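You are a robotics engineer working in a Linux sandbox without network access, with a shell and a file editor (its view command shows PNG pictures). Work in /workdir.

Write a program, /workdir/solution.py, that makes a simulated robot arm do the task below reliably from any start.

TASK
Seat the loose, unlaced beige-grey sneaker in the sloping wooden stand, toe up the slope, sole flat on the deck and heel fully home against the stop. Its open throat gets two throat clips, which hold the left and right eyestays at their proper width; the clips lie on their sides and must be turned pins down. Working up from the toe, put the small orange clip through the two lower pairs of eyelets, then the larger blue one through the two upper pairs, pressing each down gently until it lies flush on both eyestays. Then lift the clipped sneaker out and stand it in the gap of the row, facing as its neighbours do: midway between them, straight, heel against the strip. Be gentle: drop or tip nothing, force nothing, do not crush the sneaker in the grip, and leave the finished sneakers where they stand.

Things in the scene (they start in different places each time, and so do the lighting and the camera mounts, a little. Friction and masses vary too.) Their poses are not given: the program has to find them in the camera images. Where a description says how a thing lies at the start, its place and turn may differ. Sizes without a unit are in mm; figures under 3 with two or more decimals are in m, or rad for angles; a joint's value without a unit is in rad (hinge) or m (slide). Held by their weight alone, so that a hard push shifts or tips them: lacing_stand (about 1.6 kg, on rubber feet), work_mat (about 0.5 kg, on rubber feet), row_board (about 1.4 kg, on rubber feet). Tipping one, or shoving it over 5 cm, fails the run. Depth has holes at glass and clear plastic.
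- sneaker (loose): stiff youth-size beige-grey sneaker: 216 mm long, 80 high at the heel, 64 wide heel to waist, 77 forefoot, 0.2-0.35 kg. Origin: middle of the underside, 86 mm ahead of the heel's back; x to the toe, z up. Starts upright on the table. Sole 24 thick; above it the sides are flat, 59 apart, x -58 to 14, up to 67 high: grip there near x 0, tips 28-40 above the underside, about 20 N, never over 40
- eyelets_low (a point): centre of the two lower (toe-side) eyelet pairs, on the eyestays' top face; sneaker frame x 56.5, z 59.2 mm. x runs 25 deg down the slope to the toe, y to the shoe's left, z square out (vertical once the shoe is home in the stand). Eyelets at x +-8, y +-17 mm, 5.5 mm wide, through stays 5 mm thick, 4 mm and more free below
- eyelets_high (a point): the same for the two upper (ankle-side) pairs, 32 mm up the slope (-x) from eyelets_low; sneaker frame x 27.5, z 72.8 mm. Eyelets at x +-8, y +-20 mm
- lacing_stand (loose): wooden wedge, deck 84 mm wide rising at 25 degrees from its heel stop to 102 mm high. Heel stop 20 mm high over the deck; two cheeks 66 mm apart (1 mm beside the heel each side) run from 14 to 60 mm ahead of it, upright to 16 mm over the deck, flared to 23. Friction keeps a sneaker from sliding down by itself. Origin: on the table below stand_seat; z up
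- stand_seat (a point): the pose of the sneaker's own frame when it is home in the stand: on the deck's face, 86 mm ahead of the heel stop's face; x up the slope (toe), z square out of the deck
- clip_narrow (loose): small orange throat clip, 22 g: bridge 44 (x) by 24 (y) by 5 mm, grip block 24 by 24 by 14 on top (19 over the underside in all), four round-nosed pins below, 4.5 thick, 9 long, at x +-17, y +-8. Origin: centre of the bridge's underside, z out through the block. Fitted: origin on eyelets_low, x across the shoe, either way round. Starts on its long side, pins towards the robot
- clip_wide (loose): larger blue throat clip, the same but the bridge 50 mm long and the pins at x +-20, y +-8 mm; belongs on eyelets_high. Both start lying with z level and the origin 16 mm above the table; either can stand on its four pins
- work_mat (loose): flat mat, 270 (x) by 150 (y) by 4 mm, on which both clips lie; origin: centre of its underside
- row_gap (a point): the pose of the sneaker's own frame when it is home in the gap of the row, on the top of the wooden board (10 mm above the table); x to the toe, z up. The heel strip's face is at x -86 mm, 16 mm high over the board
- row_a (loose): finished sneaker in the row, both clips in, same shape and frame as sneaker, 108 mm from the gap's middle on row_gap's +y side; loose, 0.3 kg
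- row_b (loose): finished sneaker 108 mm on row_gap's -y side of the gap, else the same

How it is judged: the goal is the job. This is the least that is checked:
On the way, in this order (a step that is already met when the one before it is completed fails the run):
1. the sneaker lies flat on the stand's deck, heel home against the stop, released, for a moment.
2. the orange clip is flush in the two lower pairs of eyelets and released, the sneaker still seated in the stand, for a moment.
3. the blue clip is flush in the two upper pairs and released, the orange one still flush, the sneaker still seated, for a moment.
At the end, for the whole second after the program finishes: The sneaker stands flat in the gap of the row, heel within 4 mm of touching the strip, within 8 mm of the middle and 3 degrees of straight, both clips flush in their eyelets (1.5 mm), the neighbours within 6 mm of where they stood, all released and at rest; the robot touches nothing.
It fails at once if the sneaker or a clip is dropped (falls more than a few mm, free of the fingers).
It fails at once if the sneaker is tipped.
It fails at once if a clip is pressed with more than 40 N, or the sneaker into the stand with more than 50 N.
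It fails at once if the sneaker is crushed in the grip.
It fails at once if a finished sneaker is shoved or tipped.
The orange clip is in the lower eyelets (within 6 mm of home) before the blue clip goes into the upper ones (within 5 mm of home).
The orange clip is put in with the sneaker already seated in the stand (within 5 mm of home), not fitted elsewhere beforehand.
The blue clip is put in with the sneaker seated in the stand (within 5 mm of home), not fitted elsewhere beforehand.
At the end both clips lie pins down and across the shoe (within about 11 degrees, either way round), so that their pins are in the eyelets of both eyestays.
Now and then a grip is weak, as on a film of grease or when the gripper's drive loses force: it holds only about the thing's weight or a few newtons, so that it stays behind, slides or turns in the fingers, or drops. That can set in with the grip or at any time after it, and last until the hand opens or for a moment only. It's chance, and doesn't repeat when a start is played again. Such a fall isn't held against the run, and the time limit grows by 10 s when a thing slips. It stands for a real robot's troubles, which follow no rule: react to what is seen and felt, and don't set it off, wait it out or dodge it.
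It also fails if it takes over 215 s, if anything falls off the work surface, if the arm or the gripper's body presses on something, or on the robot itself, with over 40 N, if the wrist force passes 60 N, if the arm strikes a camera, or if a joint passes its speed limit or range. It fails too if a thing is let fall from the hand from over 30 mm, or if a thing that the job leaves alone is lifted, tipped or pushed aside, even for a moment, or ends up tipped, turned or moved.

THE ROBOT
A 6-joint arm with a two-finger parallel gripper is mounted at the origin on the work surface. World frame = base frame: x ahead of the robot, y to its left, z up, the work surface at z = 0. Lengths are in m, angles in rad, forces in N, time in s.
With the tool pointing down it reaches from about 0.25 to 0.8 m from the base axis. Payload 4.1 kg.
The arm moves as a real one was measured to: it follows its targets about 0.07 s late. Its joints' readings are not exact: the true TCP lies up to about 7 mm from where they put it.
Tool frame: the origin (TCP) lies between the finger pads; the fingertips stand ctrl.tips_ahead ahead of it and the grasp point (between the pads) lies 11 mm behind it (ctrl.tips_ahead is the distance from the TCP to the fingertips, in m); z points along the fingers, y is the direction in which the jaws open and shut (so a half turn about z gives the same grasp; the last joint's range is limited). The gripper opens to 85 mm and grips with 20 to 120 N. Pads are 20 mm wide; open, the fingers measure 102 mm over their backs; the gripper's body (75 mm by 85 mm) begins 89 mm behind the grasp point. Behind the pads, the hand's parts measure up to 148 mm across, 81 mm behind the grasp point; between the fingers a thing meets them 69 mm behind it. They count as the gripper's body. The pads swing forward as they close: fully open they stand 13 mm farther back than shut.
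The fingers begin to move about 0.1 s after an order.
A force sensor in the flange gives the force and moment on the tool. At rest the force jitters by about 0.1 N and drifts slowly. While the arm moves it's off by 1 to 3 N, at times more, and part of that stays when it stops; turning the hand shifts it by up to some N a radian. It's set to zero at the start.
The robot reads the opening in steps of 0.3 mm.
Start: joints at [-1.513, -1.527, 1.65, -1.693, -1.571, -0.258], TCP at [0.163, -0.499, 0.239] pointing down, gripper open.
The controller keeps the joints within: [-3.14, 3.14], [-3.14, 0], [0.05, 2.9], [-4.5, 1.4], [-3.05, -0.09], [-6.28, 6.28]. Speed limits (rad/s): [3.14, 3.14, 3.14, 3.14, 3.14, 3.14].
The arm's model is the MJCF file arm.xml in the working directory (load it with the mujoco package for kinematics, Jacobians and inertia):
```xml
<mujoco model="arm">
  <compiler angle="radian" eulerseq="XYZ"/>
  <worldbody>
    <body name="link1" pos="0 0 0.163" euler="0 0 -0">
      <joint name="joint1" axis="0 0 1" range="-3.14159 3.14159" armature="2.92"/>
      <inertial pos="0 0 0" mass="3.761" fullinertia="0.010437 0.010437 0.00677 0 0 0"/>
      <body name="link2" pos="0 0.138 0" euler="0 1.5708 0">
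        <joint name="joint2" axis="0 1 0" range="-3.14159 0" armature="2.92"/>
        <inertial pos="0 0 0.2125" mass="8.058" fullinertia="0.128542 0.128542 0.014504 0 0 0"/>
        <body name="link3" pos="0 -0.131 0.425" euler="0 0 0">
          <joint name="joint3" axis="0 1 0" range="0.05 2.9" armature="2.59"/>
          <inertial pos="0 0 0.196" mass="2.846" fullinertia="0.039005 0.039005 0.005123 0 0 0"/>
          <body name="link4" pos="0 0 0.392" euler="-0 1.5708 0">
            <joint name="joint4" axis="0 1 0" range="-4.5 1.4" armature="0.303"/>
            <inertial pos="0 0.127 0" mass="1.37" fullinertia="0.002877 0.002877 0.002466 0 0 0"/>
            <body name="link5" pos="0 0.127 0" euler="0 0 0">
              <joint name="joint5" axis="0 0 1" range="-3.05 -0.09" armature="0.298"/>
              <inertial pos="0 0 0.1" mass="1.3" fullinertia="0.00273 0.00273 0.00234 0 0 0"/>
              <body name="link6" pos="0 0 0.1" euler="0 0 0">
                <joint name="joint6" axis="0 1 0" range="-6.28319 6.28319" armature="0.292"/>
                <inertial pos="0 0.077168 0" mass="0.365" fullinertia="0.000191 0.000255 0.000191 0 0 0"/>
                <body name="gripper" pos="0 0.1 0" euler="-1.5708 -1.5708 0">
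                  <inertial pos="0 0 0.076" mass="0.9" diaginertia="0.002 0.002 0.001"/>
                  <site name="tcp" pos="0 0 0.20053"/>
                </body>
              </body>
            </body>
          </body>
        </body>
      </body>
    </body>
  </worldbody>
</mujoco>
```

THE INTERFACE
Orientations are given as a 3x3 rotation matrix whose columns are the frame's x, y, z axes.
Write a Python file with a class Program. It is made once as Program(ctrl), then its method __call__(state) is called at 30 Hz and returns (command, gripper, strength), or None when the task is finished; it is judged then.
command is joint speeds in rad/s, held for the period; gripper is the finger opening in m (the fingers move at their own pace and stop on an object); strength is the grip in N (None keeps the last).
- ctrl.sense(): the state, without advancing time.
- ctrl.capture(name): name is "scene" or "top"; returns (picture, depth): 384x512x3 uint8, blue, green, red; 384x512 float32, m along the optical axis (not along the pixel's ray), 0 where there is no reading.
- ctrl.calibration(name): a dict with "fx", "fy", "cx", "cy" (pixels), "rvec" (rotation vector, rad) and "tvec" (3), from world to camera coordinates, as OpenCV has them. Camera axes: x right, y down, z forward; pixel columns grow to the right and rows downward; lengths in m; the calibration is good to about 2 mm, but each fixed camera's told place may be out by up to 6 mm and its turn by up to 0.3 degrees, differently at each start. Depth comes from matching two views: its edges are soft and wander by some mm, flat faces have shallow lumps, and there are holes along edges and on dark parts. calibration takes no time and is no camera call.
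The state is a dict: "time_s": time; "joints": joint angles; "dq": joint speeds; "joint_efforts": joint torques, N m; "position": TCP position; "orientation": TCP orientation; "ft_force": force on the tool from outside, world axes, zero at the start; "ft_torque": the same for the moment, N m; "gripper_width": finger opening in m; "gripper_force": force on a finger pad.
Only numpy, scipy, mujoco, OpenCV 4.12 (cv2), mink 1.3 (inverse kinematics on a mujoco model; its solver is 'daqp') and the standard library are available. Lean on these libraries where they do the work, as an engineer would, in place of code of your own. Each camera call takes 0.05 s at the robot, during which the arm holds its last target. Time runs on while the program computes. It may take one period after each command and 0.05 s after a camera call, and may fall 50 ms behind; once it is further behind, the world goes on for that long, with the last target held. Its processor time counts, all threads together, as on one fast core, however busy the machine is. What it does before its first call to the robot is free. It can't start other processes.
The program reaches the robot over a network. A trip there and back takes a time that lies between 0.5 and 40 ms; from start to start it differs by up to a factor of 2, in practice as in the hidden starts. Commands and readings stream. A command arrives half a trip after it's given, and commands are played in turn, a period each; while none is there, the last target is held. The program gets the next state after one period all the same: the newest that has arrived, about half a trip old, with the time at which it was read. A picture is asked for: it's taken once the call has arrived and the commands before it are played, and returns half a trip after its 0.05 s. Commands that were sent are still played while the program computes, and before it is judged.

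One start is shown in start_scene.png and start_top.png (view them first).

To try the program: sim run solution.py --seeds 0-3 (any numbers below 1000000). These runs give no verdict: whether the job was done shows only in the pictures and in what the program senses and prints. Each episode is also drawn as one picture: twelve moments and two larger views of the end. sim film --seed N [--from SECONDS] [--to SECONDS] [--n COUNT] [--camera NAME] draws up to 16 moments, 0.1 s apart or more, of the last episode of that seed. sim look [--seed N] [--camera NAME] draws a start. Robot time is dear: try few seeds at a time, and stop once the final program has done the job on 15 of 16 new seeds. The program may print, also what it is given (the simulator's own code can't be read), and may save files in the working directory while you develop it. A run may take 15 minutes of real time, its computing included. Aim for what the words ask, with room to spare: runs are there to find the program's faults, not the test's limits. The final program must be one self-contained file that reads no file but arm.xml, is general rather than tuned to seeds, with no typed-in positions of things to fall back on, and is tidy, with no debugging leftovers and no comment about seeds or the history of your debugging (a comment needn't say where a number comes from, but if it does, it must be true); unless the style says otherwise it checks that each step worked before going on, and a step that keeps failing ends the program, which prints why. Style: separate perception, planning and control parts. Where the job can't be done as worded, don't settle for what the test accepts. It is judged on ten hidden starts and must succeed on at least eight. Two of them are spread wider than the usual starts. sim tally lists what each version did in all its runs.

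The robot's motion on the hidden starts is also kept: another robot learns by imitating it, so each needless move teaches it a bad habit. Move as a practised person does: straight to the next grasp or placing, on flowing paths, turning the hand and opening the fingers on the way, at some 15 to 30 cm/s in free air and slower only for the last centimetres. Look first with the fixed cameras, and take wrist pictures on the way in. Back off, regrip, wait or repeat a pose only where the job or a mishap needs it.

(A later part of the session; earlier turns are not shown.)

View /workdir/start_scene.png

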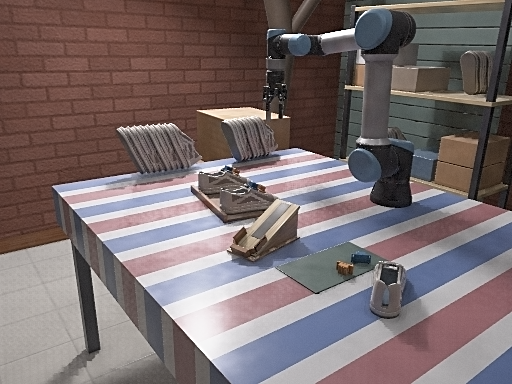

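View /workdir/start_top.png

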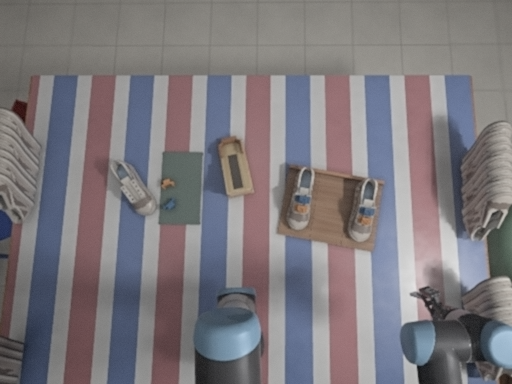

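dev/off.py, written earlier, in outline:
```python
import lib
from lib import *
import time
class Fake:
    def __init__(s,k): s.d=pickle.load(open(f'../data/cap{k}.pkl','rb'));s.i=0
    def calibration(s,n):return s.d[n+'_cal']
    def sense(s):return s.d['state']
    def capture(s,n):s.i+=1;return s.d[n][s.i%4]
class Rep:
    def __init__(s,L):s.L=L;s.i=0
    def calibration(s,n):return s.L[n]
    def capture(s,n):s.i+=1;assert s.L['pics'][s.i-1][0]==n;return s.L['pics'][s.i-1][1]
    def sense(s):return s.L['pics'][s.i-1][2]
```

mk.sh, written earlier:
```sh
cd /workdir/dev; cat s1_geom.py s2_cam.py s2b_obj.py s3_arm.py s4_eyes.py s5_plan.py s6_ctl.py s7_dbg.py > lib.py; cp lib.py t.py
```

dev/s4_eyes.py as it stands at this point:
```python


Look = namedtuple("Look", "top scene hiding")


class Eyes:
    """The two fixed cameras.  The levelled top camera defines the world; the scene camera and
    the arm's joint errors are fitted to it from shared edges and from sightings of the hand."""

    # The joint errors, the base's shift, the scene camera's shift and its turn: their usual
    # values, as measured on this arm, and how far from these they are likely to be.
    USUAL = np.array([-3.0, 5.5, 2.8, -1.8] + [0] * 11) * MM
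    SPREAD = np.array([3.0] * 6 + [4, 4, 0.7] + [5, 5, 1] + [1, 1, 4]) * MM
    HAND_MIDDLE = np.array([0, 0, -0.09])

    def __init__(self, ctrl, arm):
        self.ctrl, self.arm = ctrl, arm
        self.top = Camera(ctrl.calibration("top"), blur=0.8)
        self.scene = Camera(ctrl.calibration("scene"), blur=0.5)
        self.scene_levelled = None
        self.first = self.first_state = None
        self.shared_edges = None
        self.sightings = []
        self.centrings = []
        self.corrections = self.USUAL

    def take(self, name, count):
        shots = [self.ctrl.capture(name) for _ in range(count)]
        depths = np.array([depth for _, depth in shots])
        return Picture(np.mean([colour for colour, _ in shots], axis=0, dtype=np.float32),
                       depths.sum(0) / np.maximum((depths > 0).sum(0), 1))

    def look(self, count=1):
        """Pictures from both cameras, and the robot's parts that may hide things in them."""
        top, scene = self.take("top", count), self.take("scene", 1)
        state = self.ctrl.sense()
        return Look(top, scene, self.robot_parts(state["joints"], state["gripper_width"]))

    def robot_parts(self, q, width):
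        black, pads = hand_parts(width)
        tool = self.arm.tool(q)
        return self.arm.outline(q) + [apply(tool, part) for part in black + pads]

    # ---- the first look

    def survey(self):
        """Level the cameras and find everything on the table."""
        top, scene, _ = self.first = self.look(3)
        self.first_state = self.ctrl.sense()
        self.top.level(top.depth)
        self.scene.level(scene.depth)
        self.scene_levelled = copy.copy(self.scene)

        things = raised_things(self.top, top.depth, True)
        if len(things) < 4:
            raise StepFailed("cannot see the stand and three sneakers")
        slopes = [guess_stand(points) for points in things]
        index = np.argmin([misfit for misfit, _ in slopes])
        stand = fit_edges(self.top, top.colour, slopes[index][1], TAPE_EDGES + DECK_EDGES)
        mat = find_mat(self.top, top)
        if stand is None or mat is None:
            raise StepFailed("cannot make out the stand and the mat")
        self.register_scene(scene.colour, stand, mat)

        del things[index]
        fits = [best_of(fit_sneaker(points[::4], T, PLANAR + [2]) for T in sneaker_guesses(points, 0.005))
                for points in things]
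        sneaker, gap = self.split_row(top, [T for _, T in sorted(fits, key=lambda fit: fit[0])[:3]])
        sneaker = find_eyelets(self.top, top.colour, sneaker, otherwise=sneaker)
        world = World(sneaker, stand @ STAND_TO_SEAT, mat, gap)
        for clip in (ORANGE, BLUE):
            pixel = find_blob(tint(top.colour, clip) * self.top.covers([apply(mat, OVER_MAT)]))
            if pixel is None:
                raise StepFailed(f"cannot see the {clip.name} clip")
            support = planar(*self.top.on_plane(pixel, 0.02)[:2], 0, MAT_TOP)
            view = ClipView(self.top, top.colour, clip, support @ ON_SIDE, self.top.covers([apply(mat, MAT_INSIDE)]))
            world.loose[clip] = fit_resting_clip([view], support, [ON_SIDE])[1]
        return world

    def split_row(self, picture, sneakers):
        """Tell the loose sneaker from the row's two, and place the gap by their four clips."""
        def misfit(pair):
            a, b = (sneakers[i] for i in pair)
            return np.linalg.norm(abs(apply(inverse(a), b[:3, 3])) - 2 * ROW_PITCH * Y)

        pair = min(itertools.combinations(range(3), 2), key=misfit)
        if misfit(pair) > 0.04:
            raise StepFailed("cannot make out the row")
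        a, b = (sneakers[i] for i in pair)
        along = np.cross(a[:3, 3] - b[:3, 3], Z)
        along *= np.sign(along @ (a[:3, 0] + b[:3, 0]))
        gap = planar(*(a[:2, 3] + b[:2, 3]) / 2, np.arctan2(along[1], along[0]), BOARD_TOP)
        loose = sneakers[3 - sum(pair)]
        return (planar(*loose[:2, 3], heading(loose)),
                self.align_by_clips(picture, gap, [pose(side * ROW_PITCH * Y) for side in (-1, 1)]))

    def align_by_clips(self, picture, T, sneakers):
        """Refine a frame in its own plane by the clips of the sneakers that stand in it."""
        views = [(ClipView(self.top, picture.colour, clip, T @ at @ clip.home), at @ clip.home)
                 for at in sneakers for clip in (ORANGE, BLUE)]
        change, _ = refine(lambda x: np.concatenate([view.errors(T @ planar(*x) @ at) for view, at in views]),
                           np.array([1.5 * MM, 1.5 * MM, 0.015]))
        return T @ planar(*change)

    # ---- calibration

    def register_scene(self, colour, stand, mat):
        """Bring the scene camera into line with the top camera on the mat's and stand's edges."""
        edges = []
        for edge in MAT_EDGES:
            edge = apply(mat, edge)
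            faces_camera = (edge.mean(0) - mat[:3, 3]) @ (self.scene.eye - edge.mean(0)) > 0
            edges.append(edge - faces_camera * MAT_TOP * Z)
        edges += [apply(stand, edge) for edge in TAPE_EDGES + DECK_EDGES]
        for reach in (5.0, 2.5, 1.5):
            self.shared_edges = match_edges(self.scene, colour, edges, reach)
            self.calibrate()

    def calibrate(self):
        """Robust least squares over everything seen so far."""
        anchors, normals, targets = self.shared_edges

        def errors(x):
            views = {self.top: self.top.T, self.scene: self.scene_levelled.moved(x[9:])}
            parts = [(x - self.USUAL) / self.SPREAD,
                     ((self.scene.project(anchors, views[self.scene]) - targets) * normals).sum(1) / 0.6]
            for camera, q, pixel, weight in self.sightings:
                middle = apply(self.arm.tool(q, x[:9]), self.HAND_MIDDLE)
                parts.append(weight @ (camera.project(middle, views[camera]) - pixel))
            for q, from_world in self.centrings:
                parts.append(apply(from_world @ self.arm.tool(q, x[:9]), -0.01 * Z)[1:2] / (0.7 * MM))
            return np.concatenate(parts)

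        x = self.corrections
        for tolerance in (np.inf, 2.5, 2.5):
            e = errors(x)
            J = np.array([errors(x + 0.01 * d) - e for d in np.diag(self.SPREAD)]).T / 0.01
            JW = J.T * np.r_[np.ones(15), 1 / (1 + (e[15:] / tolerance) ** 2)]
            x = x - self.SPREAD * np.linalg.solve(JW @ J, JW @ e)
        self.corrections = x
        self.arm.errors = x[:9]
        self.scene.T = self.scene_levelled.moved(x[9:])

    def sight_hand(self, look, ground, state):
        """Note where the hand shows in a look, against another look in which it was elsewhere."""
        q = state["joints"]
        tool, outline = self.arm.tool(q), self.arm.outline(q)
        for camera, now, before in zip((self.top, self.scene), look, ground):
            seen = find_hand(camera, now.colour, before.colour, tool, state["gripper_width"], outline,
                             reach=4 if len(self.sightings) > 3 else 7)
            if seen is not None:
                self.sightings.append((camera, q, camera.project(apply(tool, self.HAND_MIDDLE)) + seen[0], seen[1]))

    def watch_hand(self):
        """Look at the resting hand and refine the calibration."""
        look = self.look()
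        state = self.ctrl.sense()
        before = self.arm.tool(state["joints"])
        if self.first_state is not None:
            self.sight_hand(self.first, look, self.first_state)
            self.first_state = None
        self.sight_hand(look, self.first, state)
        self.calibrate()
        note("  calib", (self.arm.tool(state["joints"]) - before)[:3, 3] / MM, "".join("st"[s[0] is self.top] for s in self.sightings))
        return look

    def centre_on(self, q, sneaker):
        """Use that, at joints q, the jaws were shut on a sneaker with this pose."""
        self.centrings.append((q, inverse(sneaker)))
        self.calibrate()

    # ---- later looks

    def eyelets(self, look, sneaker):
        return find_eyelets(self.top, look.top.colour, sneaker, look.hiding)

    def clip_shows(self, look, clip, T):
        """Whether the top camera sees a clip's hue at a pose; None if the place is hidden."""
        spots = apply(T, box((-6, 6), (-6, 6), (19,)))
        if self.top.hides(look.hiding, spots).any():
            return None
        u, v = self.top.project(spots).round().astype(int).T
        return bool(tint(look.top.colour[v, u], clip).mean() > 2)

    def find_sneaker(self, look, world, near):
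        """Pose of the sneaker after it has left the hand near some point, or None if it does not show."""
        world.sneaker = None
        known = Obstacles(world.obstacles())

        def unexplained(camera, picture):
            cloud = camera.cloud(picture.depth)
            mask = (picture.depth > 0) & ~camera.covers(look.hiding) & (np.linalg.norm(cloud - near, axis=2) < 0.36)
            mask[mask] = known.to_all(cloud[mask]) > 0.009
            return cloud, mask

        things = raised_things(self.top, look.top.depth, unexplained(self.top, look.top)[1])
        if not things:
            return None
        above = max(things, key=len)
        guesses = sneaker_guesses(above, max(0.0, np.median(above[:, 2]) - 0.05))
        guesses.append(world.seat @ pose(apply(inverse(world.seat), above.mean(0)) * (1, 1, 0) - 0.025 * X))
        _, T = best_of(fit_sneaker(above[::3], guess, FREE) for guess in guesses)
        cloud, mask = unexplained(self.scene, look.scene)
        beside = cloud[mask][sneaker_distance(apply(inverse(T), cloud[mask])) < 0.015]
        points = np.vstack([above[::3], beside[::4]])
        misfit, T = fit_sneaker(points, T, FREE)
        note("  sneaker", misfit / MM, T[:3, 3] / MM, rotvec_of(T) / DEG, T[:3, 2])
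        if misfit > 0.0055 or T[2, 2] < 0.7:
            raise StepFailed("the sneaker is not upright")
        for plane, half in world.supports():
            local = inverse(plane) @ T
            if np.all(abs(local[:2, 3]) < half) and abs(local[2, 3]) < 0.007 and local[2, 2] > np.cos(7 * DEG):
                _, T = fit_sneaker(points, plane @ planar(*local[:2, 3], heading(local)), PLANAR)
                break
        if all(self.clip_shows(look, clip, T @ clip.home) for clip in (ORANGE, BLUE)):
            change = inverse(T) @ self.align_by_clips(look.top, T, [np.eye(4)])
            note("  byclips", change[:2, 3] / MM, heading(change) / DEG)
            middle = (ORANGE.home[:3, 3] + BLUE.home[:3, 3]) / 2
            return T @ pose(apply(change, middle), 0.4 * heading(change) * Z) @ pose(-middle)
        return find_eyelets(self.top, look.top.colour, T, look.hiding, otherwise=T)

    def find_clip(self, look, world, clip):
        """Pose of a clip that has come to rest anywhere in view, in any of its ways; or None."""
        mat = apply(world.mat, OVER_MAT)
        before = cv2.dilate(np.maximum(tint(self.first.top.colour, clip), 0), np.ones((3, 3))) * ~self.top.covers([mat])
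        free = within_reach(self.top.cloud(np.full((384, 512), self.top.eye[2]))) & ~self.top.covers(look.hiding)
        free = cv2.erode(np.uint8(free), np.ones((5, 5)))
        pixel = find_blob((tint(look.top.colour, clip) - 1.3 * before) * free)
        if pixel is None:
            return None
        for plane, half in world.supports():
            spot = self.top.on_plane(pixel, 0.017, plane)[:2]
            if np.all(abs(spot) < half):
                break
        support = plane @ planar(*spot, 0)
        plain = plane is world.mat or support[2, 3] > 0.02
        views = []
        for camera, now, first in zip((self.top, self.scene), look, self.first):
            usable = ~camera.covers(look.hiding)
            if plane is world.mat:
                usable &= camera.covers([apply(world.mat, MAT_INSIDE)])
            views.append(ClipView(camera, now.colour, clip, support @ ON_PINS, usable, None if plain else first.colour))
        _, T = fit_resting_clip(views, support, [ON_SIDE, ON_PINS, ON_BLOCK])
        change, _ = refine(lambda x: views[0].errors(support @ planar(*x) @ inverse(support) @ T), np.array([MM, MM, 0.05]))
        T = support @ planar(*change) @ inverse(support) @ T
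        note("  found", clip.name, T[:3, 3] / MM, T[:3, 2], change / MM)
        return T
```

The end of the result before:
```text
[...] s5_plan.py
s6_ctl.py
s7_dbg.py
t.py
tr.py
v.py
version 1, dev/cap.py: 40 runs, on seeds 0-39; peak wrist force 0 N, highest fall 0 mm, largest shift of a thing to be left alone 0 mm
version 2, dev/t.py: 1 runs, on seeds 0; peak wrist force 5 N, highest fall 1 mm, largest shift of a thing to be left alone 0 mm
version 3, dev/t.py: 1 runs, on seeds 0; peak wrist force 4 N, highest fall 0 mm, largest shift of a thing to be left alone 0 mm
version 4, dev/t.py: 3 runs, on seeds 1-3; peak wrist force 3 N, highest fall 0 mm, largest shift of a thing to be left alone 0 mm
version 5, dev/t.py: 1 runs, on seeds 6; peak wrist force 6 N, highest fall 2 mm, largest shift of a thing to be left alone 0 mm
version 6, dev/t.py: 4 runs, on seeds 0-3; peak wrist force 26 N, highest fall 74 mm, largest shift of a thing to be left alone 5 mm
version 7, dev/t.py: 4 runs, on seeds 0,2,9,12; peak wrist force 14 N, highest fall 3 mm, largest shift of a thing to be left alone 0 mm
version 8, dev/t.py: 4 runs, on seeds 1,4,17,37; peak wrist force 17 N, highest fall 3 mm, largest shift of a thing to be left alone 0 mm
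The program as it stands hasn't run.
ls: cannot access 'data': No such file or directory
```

```bash
cd /workdir/dev; cat > rw.py <<'E'
from off import *
lib.note=lambda *a:0
tiles=[];S=[]
for k in range(40):
    f=Fake(k);e=Eyes(f,Arm());w=e.survey();S.append((e.top,e.scene,e.first.top,e.first.scene,w.gap))
pickle.dump(S,open('/tmp/S.pkl','wb'))
for k in (0,1,2,3,4,17):
    c,sc,p,ps,g=S[k]
    a,b=np.mgrid[-.125:.185:.0007,-.21:.21:.0007];uv=np.float32(c.project(apply(g,np.dstack([a,b,0*a]))));t=cv2.remap(p.colour,uv[...,0],uv[...,1],cv2.INTER_CUBIC);t=np.uint8((t*1.2).clip(0,255));tiles.append(t)
    print(k,apply(inverse(g),c.eye),apply(inverse(g),sc.eye),g[:3,3],heading(g)/DEG)
cv2.imwrite('/tmp/a.png',np.vstack([np.hstack(tiles[i:i+3]) for i in range(0,len(tiles),3)]))
E
python rw.py
```

View /tmp/a.png

```text
0 [ 0.3 -0.2  1.2] [-0.3 -1.4  0.5] [ 0.6 -0.4  0. ] 162.8751419841963
1 [ 0.  -0.3  1.2] [-1.  -1.2  0.5] [ 0.4 -0.4  0. ] -175.49193886246854
2 [ 0.3 -0.2  1.2] [-0.6 -1.3  0.5] [ 0.6 -0.3  0. ] 176.51950474141415
3 [ 0.3 -0.3  1.2] [-0.5 -1.4  0.5] [ 0.6 -0.4  0. ] 172.22946255649813
4 [ 0.3 -0.2  1.2] [-0.4 -1.4  0.5] [ 0.6 -0.4  0. ] 168.5071847333543
17 [ 0.3 -0.2  1.2] [-0.4 -1.3  0.5] [ 0.6 -0.3  0. ] 165.46796249382965
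```

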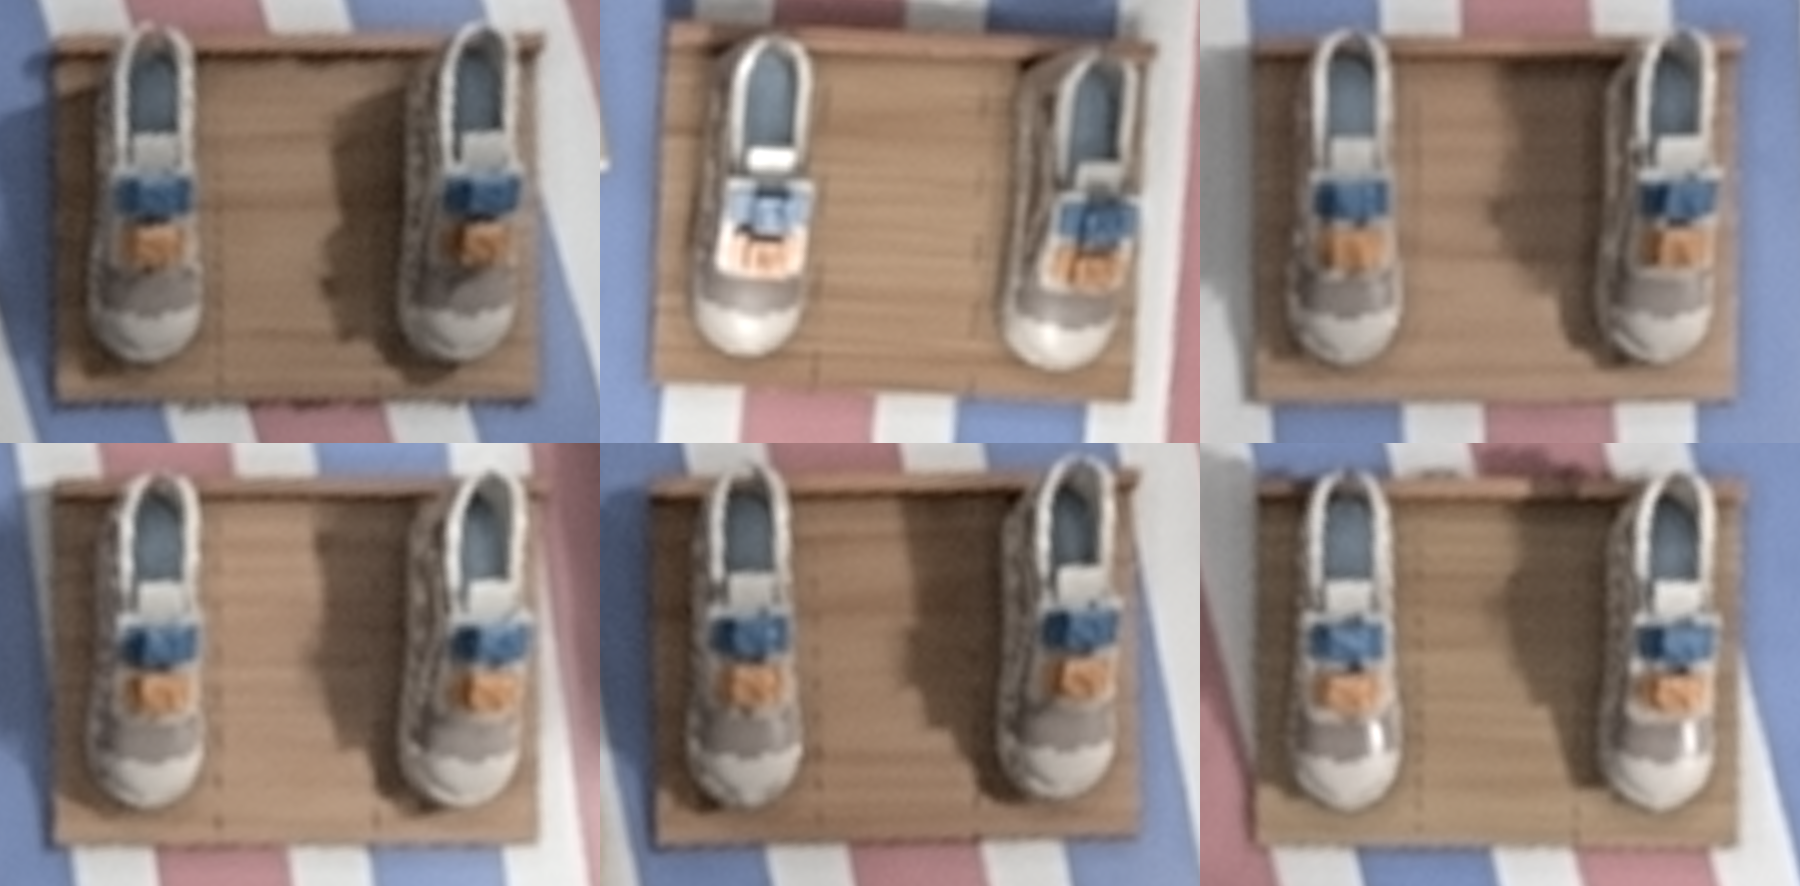

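```bash
cd /workdir/dev; python - <<'E'
import re
s=open('s4_eyes.py').read()
s=s.replace("""        return (planar(*loose[:2, 3], heading(loose)),
                self.align_by_clips(picture, gap, [pose(side * ROW_PITCH * Y) for side in (-1, 1)]))""","""        return planar(*loose[:2, 3], heading(loose)), gap""")
open('s4_eyes.py','w').write(s)
E
sh mk.sh; python rw.py >/dev/null; cat > rw2.py <<'E'
from off import *
S=pickle.load(open('/tmp/S.pkl','rb'))
def edges(fx=154,hy=170,bx=-96):
    return [np.array(e)*MM for e in ([(fx,-hy,0),(fx,hy,0)],[(-80,-hy,0),(fx,-hy,0)],[(-80,hy,0),(fx,hy,0)],[(bx,-70,16),(bx,70,16)])]
def seek(camera,colour,T,edges,reach=(.01,.008,3*DEG)):
    pts=np.vstack([np.linspace(a,b,int(np.linalg.norm(b-a)/.008)) for a,b in edges])
    g=np.hypot(*[np.linalg.norm(cv2.Scharr(colour,cv2.CV_32F,*o),axis=2) for o in((1,0),(0,1))])**.5
    grid=np.linspace(-1,1,13);ch=np.stack(np.meshgrid(grid,grid,grid),-1).reshape(-1,3)*reach
    P=pts+ch[:,None]*(1,1,0)+ch[:,None,2:]*np.cross(Z,pts)
    at=np.float32(camera.project(apply(T,P)))
    return T@planar(*ch[cv2.remap(g,at[...,0],at[...,1],cv2.INTER_LINEAR).sum(1).argmax()])
O=[]
for k,(c,sc,p,ps,g) in enumerate(S):
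    E=edges();T0=seek(c,p.colour,g,E);T=fit_edges(c,p.colour,T0,E,(2.,1.5))
    if T is None: print(k,'none',rel6(g,T0));T=T0
    r=[]
    for e,ax in zip(E,(0,1,1,0)):
        a,n,t=match_edges(c,p.colour,[apply(T,e)],1.5);q=np.array([c.on_plane(x,e[0,2],T) for x in t]);r+=[np.median(q[:,ax])*1000]
        if e is E[0]: sl=np.median([(q[i+5,0]-q[i,0])/(q[i+5,1]-q[i,1]) for i in range(len(q)-5)])/DEG
    o=np.r_[rel6(T,g)[[0,1,5]],rel6(T,T0)[[0,1,5]],r,sl];O.append(o);print(k,o)
print(np.median(O,0),np.std(O,0))
E
python rw2.py
```

```text
Traceback (most recent call last):
  File "/workdir/dev/rw2.py", line 18, in <module>
    a,n,t=match_edges(c,p.colour,[apply(T,e)],1.5);q=np.array([c.on_plane(x,e[0,2],T) for x in t]);r+=[np.median(q[:,ax])*1000]
                                                                                                                 ~^^^^^^
IndexError: too many indices for array: array is 1-dimensional, but 2 were indexed
```

```bash
cd /workdir/dev; sed -i 's/for x in t\]);r+=/for x in t]).reshape(-1,3);r+=/' rw2.py; python rw2.py 2>&1 | grep -v -i warn
```

```text
  return _methods._mean(a, axis=axis, dtype=dtype,
  ret = ret.dtype.type(ret / rcount)
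0 [  -7.2    3.     0.4    2.8    0.4    0.4  154.  -172.9  169.9    nan   -0.1]
1 [   1.4    5.2   -0.3   -0.3    1.2    0.2  154.3 -172.7  170.2  -96.5   -0. ]
2 [  -0.4    3.4    0.5   -0.4   -0.6   -0.   153.9 -170.   170.1  -95.     0.3]
3 [  -6.2    2.9   -0.2    0.5    0.2   -0.2  153.8 -170.2  170.2  -93.3    0.3]
4 [  -5.6    2.6    0.2    1.1   -0.     0.2  154.3 -168.7  169.2    nan   -0. ]
5 [  -8.3   12.3   -3.9   -0.5    3.7   -0.9  154.7 -169.9  169.3  -94.9    1.7]
6 [  -5.     5.4    0.5    1.7    1.5   -0.5  153.9 -172.3  170.3  -92.     0.2]
7 [  -6.3    3.7    0.3    0.4   -0.3    0.3  153.6 -171.8  170.1  -94.9    0.7]
8 [  -7.6    1.9    0.5    2.4   -0.7    0.5  153.4 -170.4  169.6  -92.2    0.3]
9 [  -2.2    4.6   -0.6   -0.6   -0.8    0.4  153.7 -169.9  170.2  -99.     0.5]
10 [   1.3    5.1   -0.1   -0.3   -0.2   -0.1  154.  -168.3  169.8  -96.4   -0.4]
11 [  -6.6    3.7   -0.3    0.1   -0.3    0.2  153.3 -169.8  169.7  -93.3   -0.1]
12 [  -3.7    3.    -0.8   -3.8    0.3   -0.3  153.9 -168.7  169.7  -91.2    1.4]
13 [  0.1   3.1   0.6   1.8   0.5  -0.4 153.2   nan 169.9 -95.9  -0.4]
14 [  -1.8    2.7   -0.4   -0.2   -1.3   -0.4  154.2 -170.5  169.8  -98.2   -0.2]
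15 [  -2.4    3.7    0.4   -0.7   -2.9    0.4  154.3 -170.7  170.4  -99.1    0.6]
16 [  -0.     4.     0.5   -0.    -0.    -0.   154.2 -172.8  170.3  -97.7   -0. ]
17 [  -5.2    2.6   -0.     1.5   -0.1   -0.   153.9 -169.8  169.2  -92.    -0.9]
18 [  -7.7    3.3    0.2    0.7   -0.6    0.2  153.7 -169.3  169.9  -93.2    0.1]
19 [  -7.1    3.8   -0.5    1.2   -0.2   -0.   153.7 -168.6  169.8  -91.6    0.4]
20 [  -6.5    2.    -0.1    1.9    0.6   -0.1  153.9 -170.1  172.2  -93.1   -0.3]
21 [  -5.4    8.8   -0.     1.2    0.8   -0.   153.8 -169.8    nan  -92.1   -0.2]
22 [  -9.1    2.5   -0.5   -0.8   -0.2    0.   153.9 -171.3  170.3  -94.8   -0.2]
23 [  -5.9    2.9   -0.6    0.7    0.2    0.4  153.9 -170.   169.9  -93.4    0. ]
24 [  -4.3    2.     0.7    0.7    0.7    0.2  153.8 -169.9  169.9  -92.1   -0.2]
25 [  -5.7    2.4    0.7    1.     1.2   -0.3  153.8 -170.1  170.   -93.1    0.2]
26 [  -6.3    6.4    0.1    2.    -1.6    0.1  154.  -170.     nan  -93.1    0. ]
27 [  -2.6    1.6    0.4   -0.9    0.3    0.4  154.4 -168.3  169.3  -98.2    0.1]
28 [   2.6    4.7    0.1    0.9   -0.6   -0.4  154.  -170.1  169.7  -97.     0.3]
29 [  -6.6    3.6   -0.6    1.7   -0.5   -0.1  154.1 -171.   170.7  -92.9    0. ]
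30 [  -0.9    4.2   -0.3   -0.9    1.6    0.2  154.1 -167.5  169.8  -97.9    nan]
31 [  -7.4    8.    -0.6    0.9   -0.1   -0.1  154.  -170.2  170.   -92.3    0. ]
32 [  -6.     1.8   -0.6    2.3   -0.9   -0.1  153.9 -169.8  168.3  -92.2    0.1]
33 [  -5.7    2.4   -0.2    0.9   -0.3   -0.2  153.8 -169.3  169.9  -93.8   -0.1]
34 [ -10.     3.5    1.4   -1.5   -2.9    0.4  153.  -170.1  170.8  -95.8   -0.2]
35 [  -2.9    1.7    1.4   -1.2    0.4   -0.1  154.5 -170.   169.3    nan    0.4]
36 [  -5.9    1.8   -0.4    0.8    0.4    0.1  154.1 -169.5  169.5  -91.1   -0.1]
37 [  -4.9    2.6    0.3    1.8   -0.    -0.2  153.7 -169.1  169.   -92.2    0.1]
38 [  -0.3    3.5   -0.2   -0.3   -0.5   -0.7  154.2 -170.9  170.3  -98.8    0.1]
39 [  -3.9   -8.4    0.1    2.7   -0.4    0.1  154.1 -169.5  169.9    nan   -0.2]
[ -5.5   3.2  -0.    0.7  -0.1  -0.  153.9   nan   nan   nan   nan] [3.  2.8 0.8 1.3 1.1 0.3 0.3 nan nan nan nan]
```

```bash
cd /workdir/dev; cat > rw3.py <<'E'
from off import *
S=pickle.load(open('/tmp/S.pkl','rb'))
rows=[]
for k,(c,sc,p,ps,g) in enumerate(S):
    r=[]
    for x0,z in((-.125,.016),(.125,0)):
        a,b=np.mgrid[x0:x0+.06:.0001,-.05:.05:.002];uv=np.float32(c.project(apply(g,np.dstack([a,b,0*a+z]))));t=cv2.remap(p.colour,uv[...,0],uv[...,1],cv2.INTER_CUBIC).mean(1);t=np.repeat(t[None]*1.2,22,0);t[:5,::100]=255;r+=[t,np.zeros((22,10,3))]
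    t=np.uint8(np.hstack(r+[np.zeros((22,300,3))]).clip(0,255));cv2.putText(t,'%d '%k+str((apply(inverse(g),c.eye)*100).round()),(1230,16),0,.5,(255,255,255));rows.append(t)
cv2.imwrite('/tmp/a.png',np.vstack(rows))
E
python rw3.py
```

View /tmp/a.png

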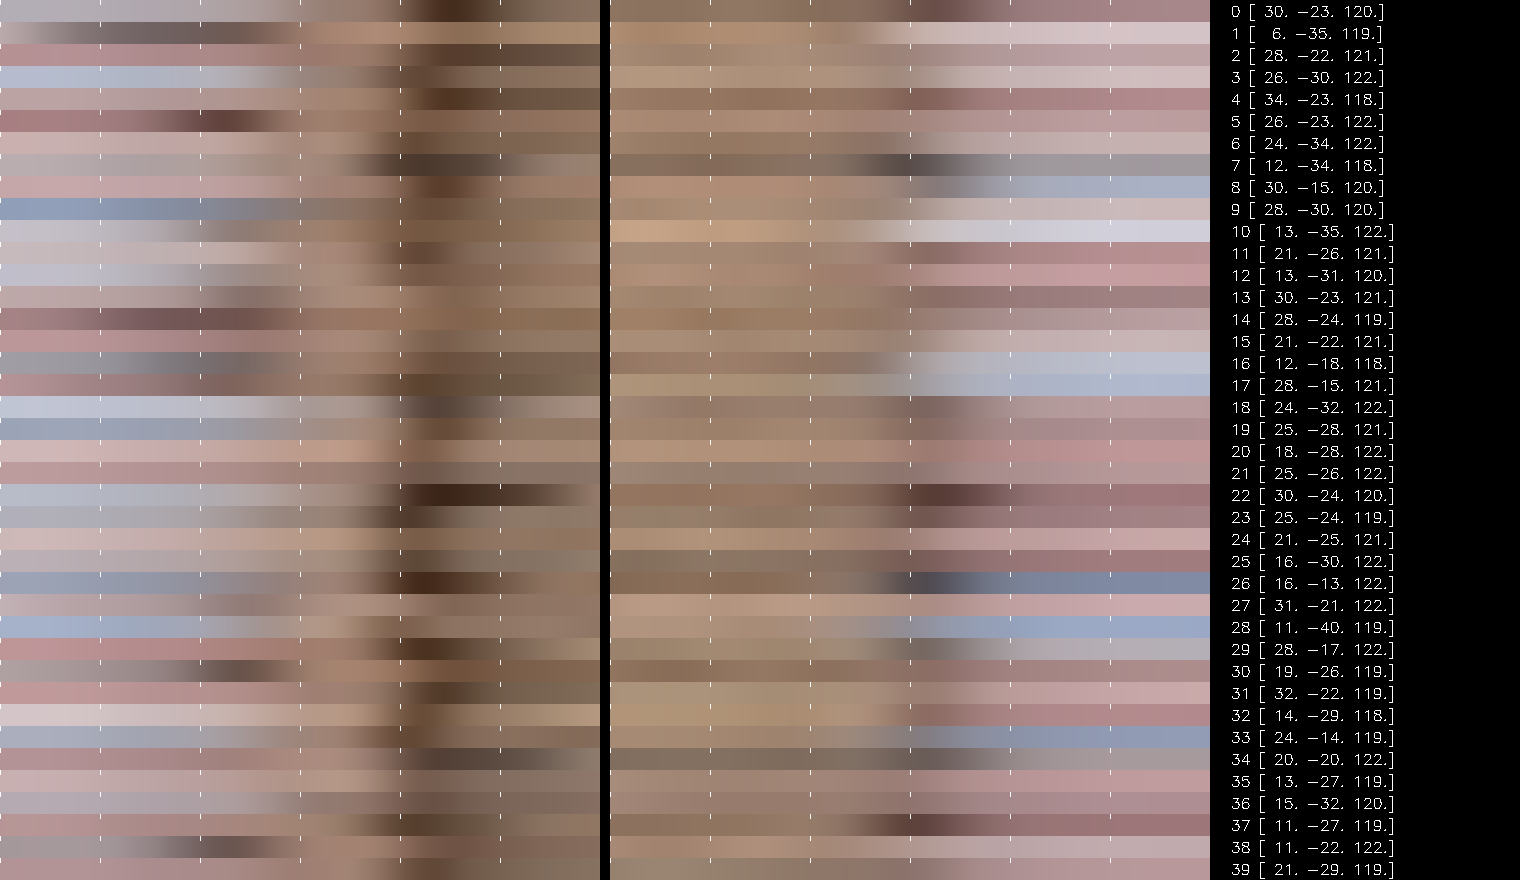

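```bash
cd /workdir/dev; cat > rw4.py <<'E'
from off import *
S=pickle.load(open('/tmp/S.pkl','rb'))
def sharp(c,im,T,bands):
    tot=0
    for (x0,x1),(y0,y1),z,ax in bands:
        a,b=np.mgrid[x0:x1:1.,y0:y1:1.]*MM;uv=np.float32(c.project(apply(T,np.dstack([a,b,0*a+z*MM]))))
        t=cv2.remap(im,uv[...,0],uv[...,1],cv2.INTER_CUBIC)
        g=abs(np.diff(t,axis=1-ax)).sum(2) if 0 else np.diff(t,axis=1-ax)
        tot+=(g.mean(ax)**2).sum()*t.shape[ax]
    return tot
B1=[((140,170),(-165,165),0,1)];B2=[((-80,150),(-182,-160),0,0)];B3=[((-104,-76),(-165,165),16,1)];B4=[((-80,150),(160,182),0,0)]
O=[]
for k,(c,sc,p,ps,g) in enumerate(S):
    ys=np.arange(-4,4.01,.1);im=p.colour
    sc_=np.array([[sharp(c,im,g@planar(0,0,y*DEG),B) for B in(B1,B2,B3,B4)] for y in ys])
    e=Eyes.__new__(Eyes);e.top=c;ch=rel6(g,e.align_by_clips(p,g,[pose(s*ROW_PITCH*Y) for s in(-1,1)]))[[0,1,5]]
    o=np.r_[ys[sc_.argmax(0)],ys[sc_.sum(1).argmax()],ch];O.append(o);print(k,o)
print(np.median(O,0),np.std(O,0))
E
python rw4.py
```

```text
0 [-0.3 -0.7 -0.4  3.  -0.3  0.8  1.3 -0.8]
1 [ 0.3  0.2  0.6  0.2  0.3  3.1 -4.2  2.8]
2 [ 0.4 -1.9 -0.3 -0.2 -0.2 -1.4  0.7 -0.3]
3 [-0.2 -2.4  0.1  0.3  0.  -1.1  0.5 -0.2]
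4 [-0.2 -1.2 -0.2  4.  -0.2  2.2  1.4 -1.5]
5 [ 0.5  3.5 -0.5 -0.8 -0.1 -0.1  0.4 -0.9]
6 [-1.3 -1.5 -0.4 -0.9 -0.7 -1.7  0.6 -1.3]
7 [0.5 0.6 0.5 0.2 0.4 1.3 0.8 0.2]
8 [-0.5 -2.9 -0.5  1.3 -0.5  0.9  0.4 -0.5]
9 [ 0.3 -1.6  0.6 -2.2  0.1 -2.2 -1.9  0.7]
10 [ 0.7 -1.4 -0.1 -0.8 -0.4 -4.   0.2  0.9]
11 [ 0.2 -0.1  0.3  4.   0.3 -0.3 -1.   0.6]
12 [ 0.6  0.2  0.5  1.4  0.6 -0.7  0.7  0.2]
13 [-0.4 -0.9 -0.6  4.  -0.5  3.5  0.5 -1.6]
14 [ 0.5  0.1  0.2  0.2  0.2  4.6  1.9 -1.5]
15 [ 0.8  1.   0.  -0.3  0.3 -1.   0.5 -0.2]
16 [-0.5 -1.4  1.  -0.4 -0.3 -1.8 -0.1 -0.2]
17 [-0.2 -2.4 -0.2  1.7 -0.4 -3.7 -0.4  0.2]
18 [-0.6 -2.  -0.3 -0.4 -0.5  2.4  2.5 -2.3]
19 [-0.1 -1.5  0.2  1.   0.2  1.3  0.6 -0.5]
20 [ 0.   0.   0.   4.   0.   3.8  2.1 -1.5]
21 [ 0.2 -1.2  0.  -1.1 -0.1  3.1  3.2 -2.1]
22 [ 0.6 -0.5  0.6  3.2  0.7 -0.7  1.1  0.1]
23 [ 0.7  0.5  0.8  4.   0.8 -1.7 -0.4  1. ]
24 [-0.6 -1.7 -1.   4.  -1.  -3.1  1.8 -1.5]
25 [-1.2 -1.3 -0.9  3.7 -0.9  4.3  1.9 -1.7]
26 [ 0.1  0.   0.4  4.   0.3 -2.3 -1.1  0.5]
27 [ 1.  -0.4  0.2  4.   0.7  3.9  2.4 -0.2]
28 [ 0.  -1.8 -0.1  0.9 -0.1 -4.6 -0.6  0.3]
29 [ 0.7  2.6  0.6  0.8  0.7 -2.3 -0.6  0.6]
30 [ 0.1 -0.1  0.   4.   0.2  2.9  0.8 -1.9]
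31 [ 0.8 -0.1  0.6  0.7  0.6 -0.1 -0.2  1.2]
32 [ 0.3  0.4  0.5  4.   0.5 -0.2  0.2 -0.1]
33 [-0.2 -0.1  0.3  0.3  0.2 -2.3 -0.4  0.3]
34 [-0.9  0.4 -1.2 -1.  -1.   5.6  1.4 -1.4]
35 [-0.9 -1.6 -1.   4.  -1.   2.3  3.6 -3.4]
36 [-0.2 -0.4 -0.1  1.  -0.1 -1.1  1.5 -0.6]
37 [-0.1 -0.4 -0.3 -0.5 -0.2  1.6 -0.3  0.6]
38 [-0.4 -0.5 -1.1  0.2 -0.7 -0.1 -0.4  0.2]
39 [ 0.  -0.7 -0.4 -0.1 -0.3 -2.1 -0.3 -0.4]
[ 0.  -0.5  0.   0.9 -0.1 -0.1  0.5 -0.2] [0.6 1.2 0.5 2.  0.5 2.6 1.4 1.1]
```

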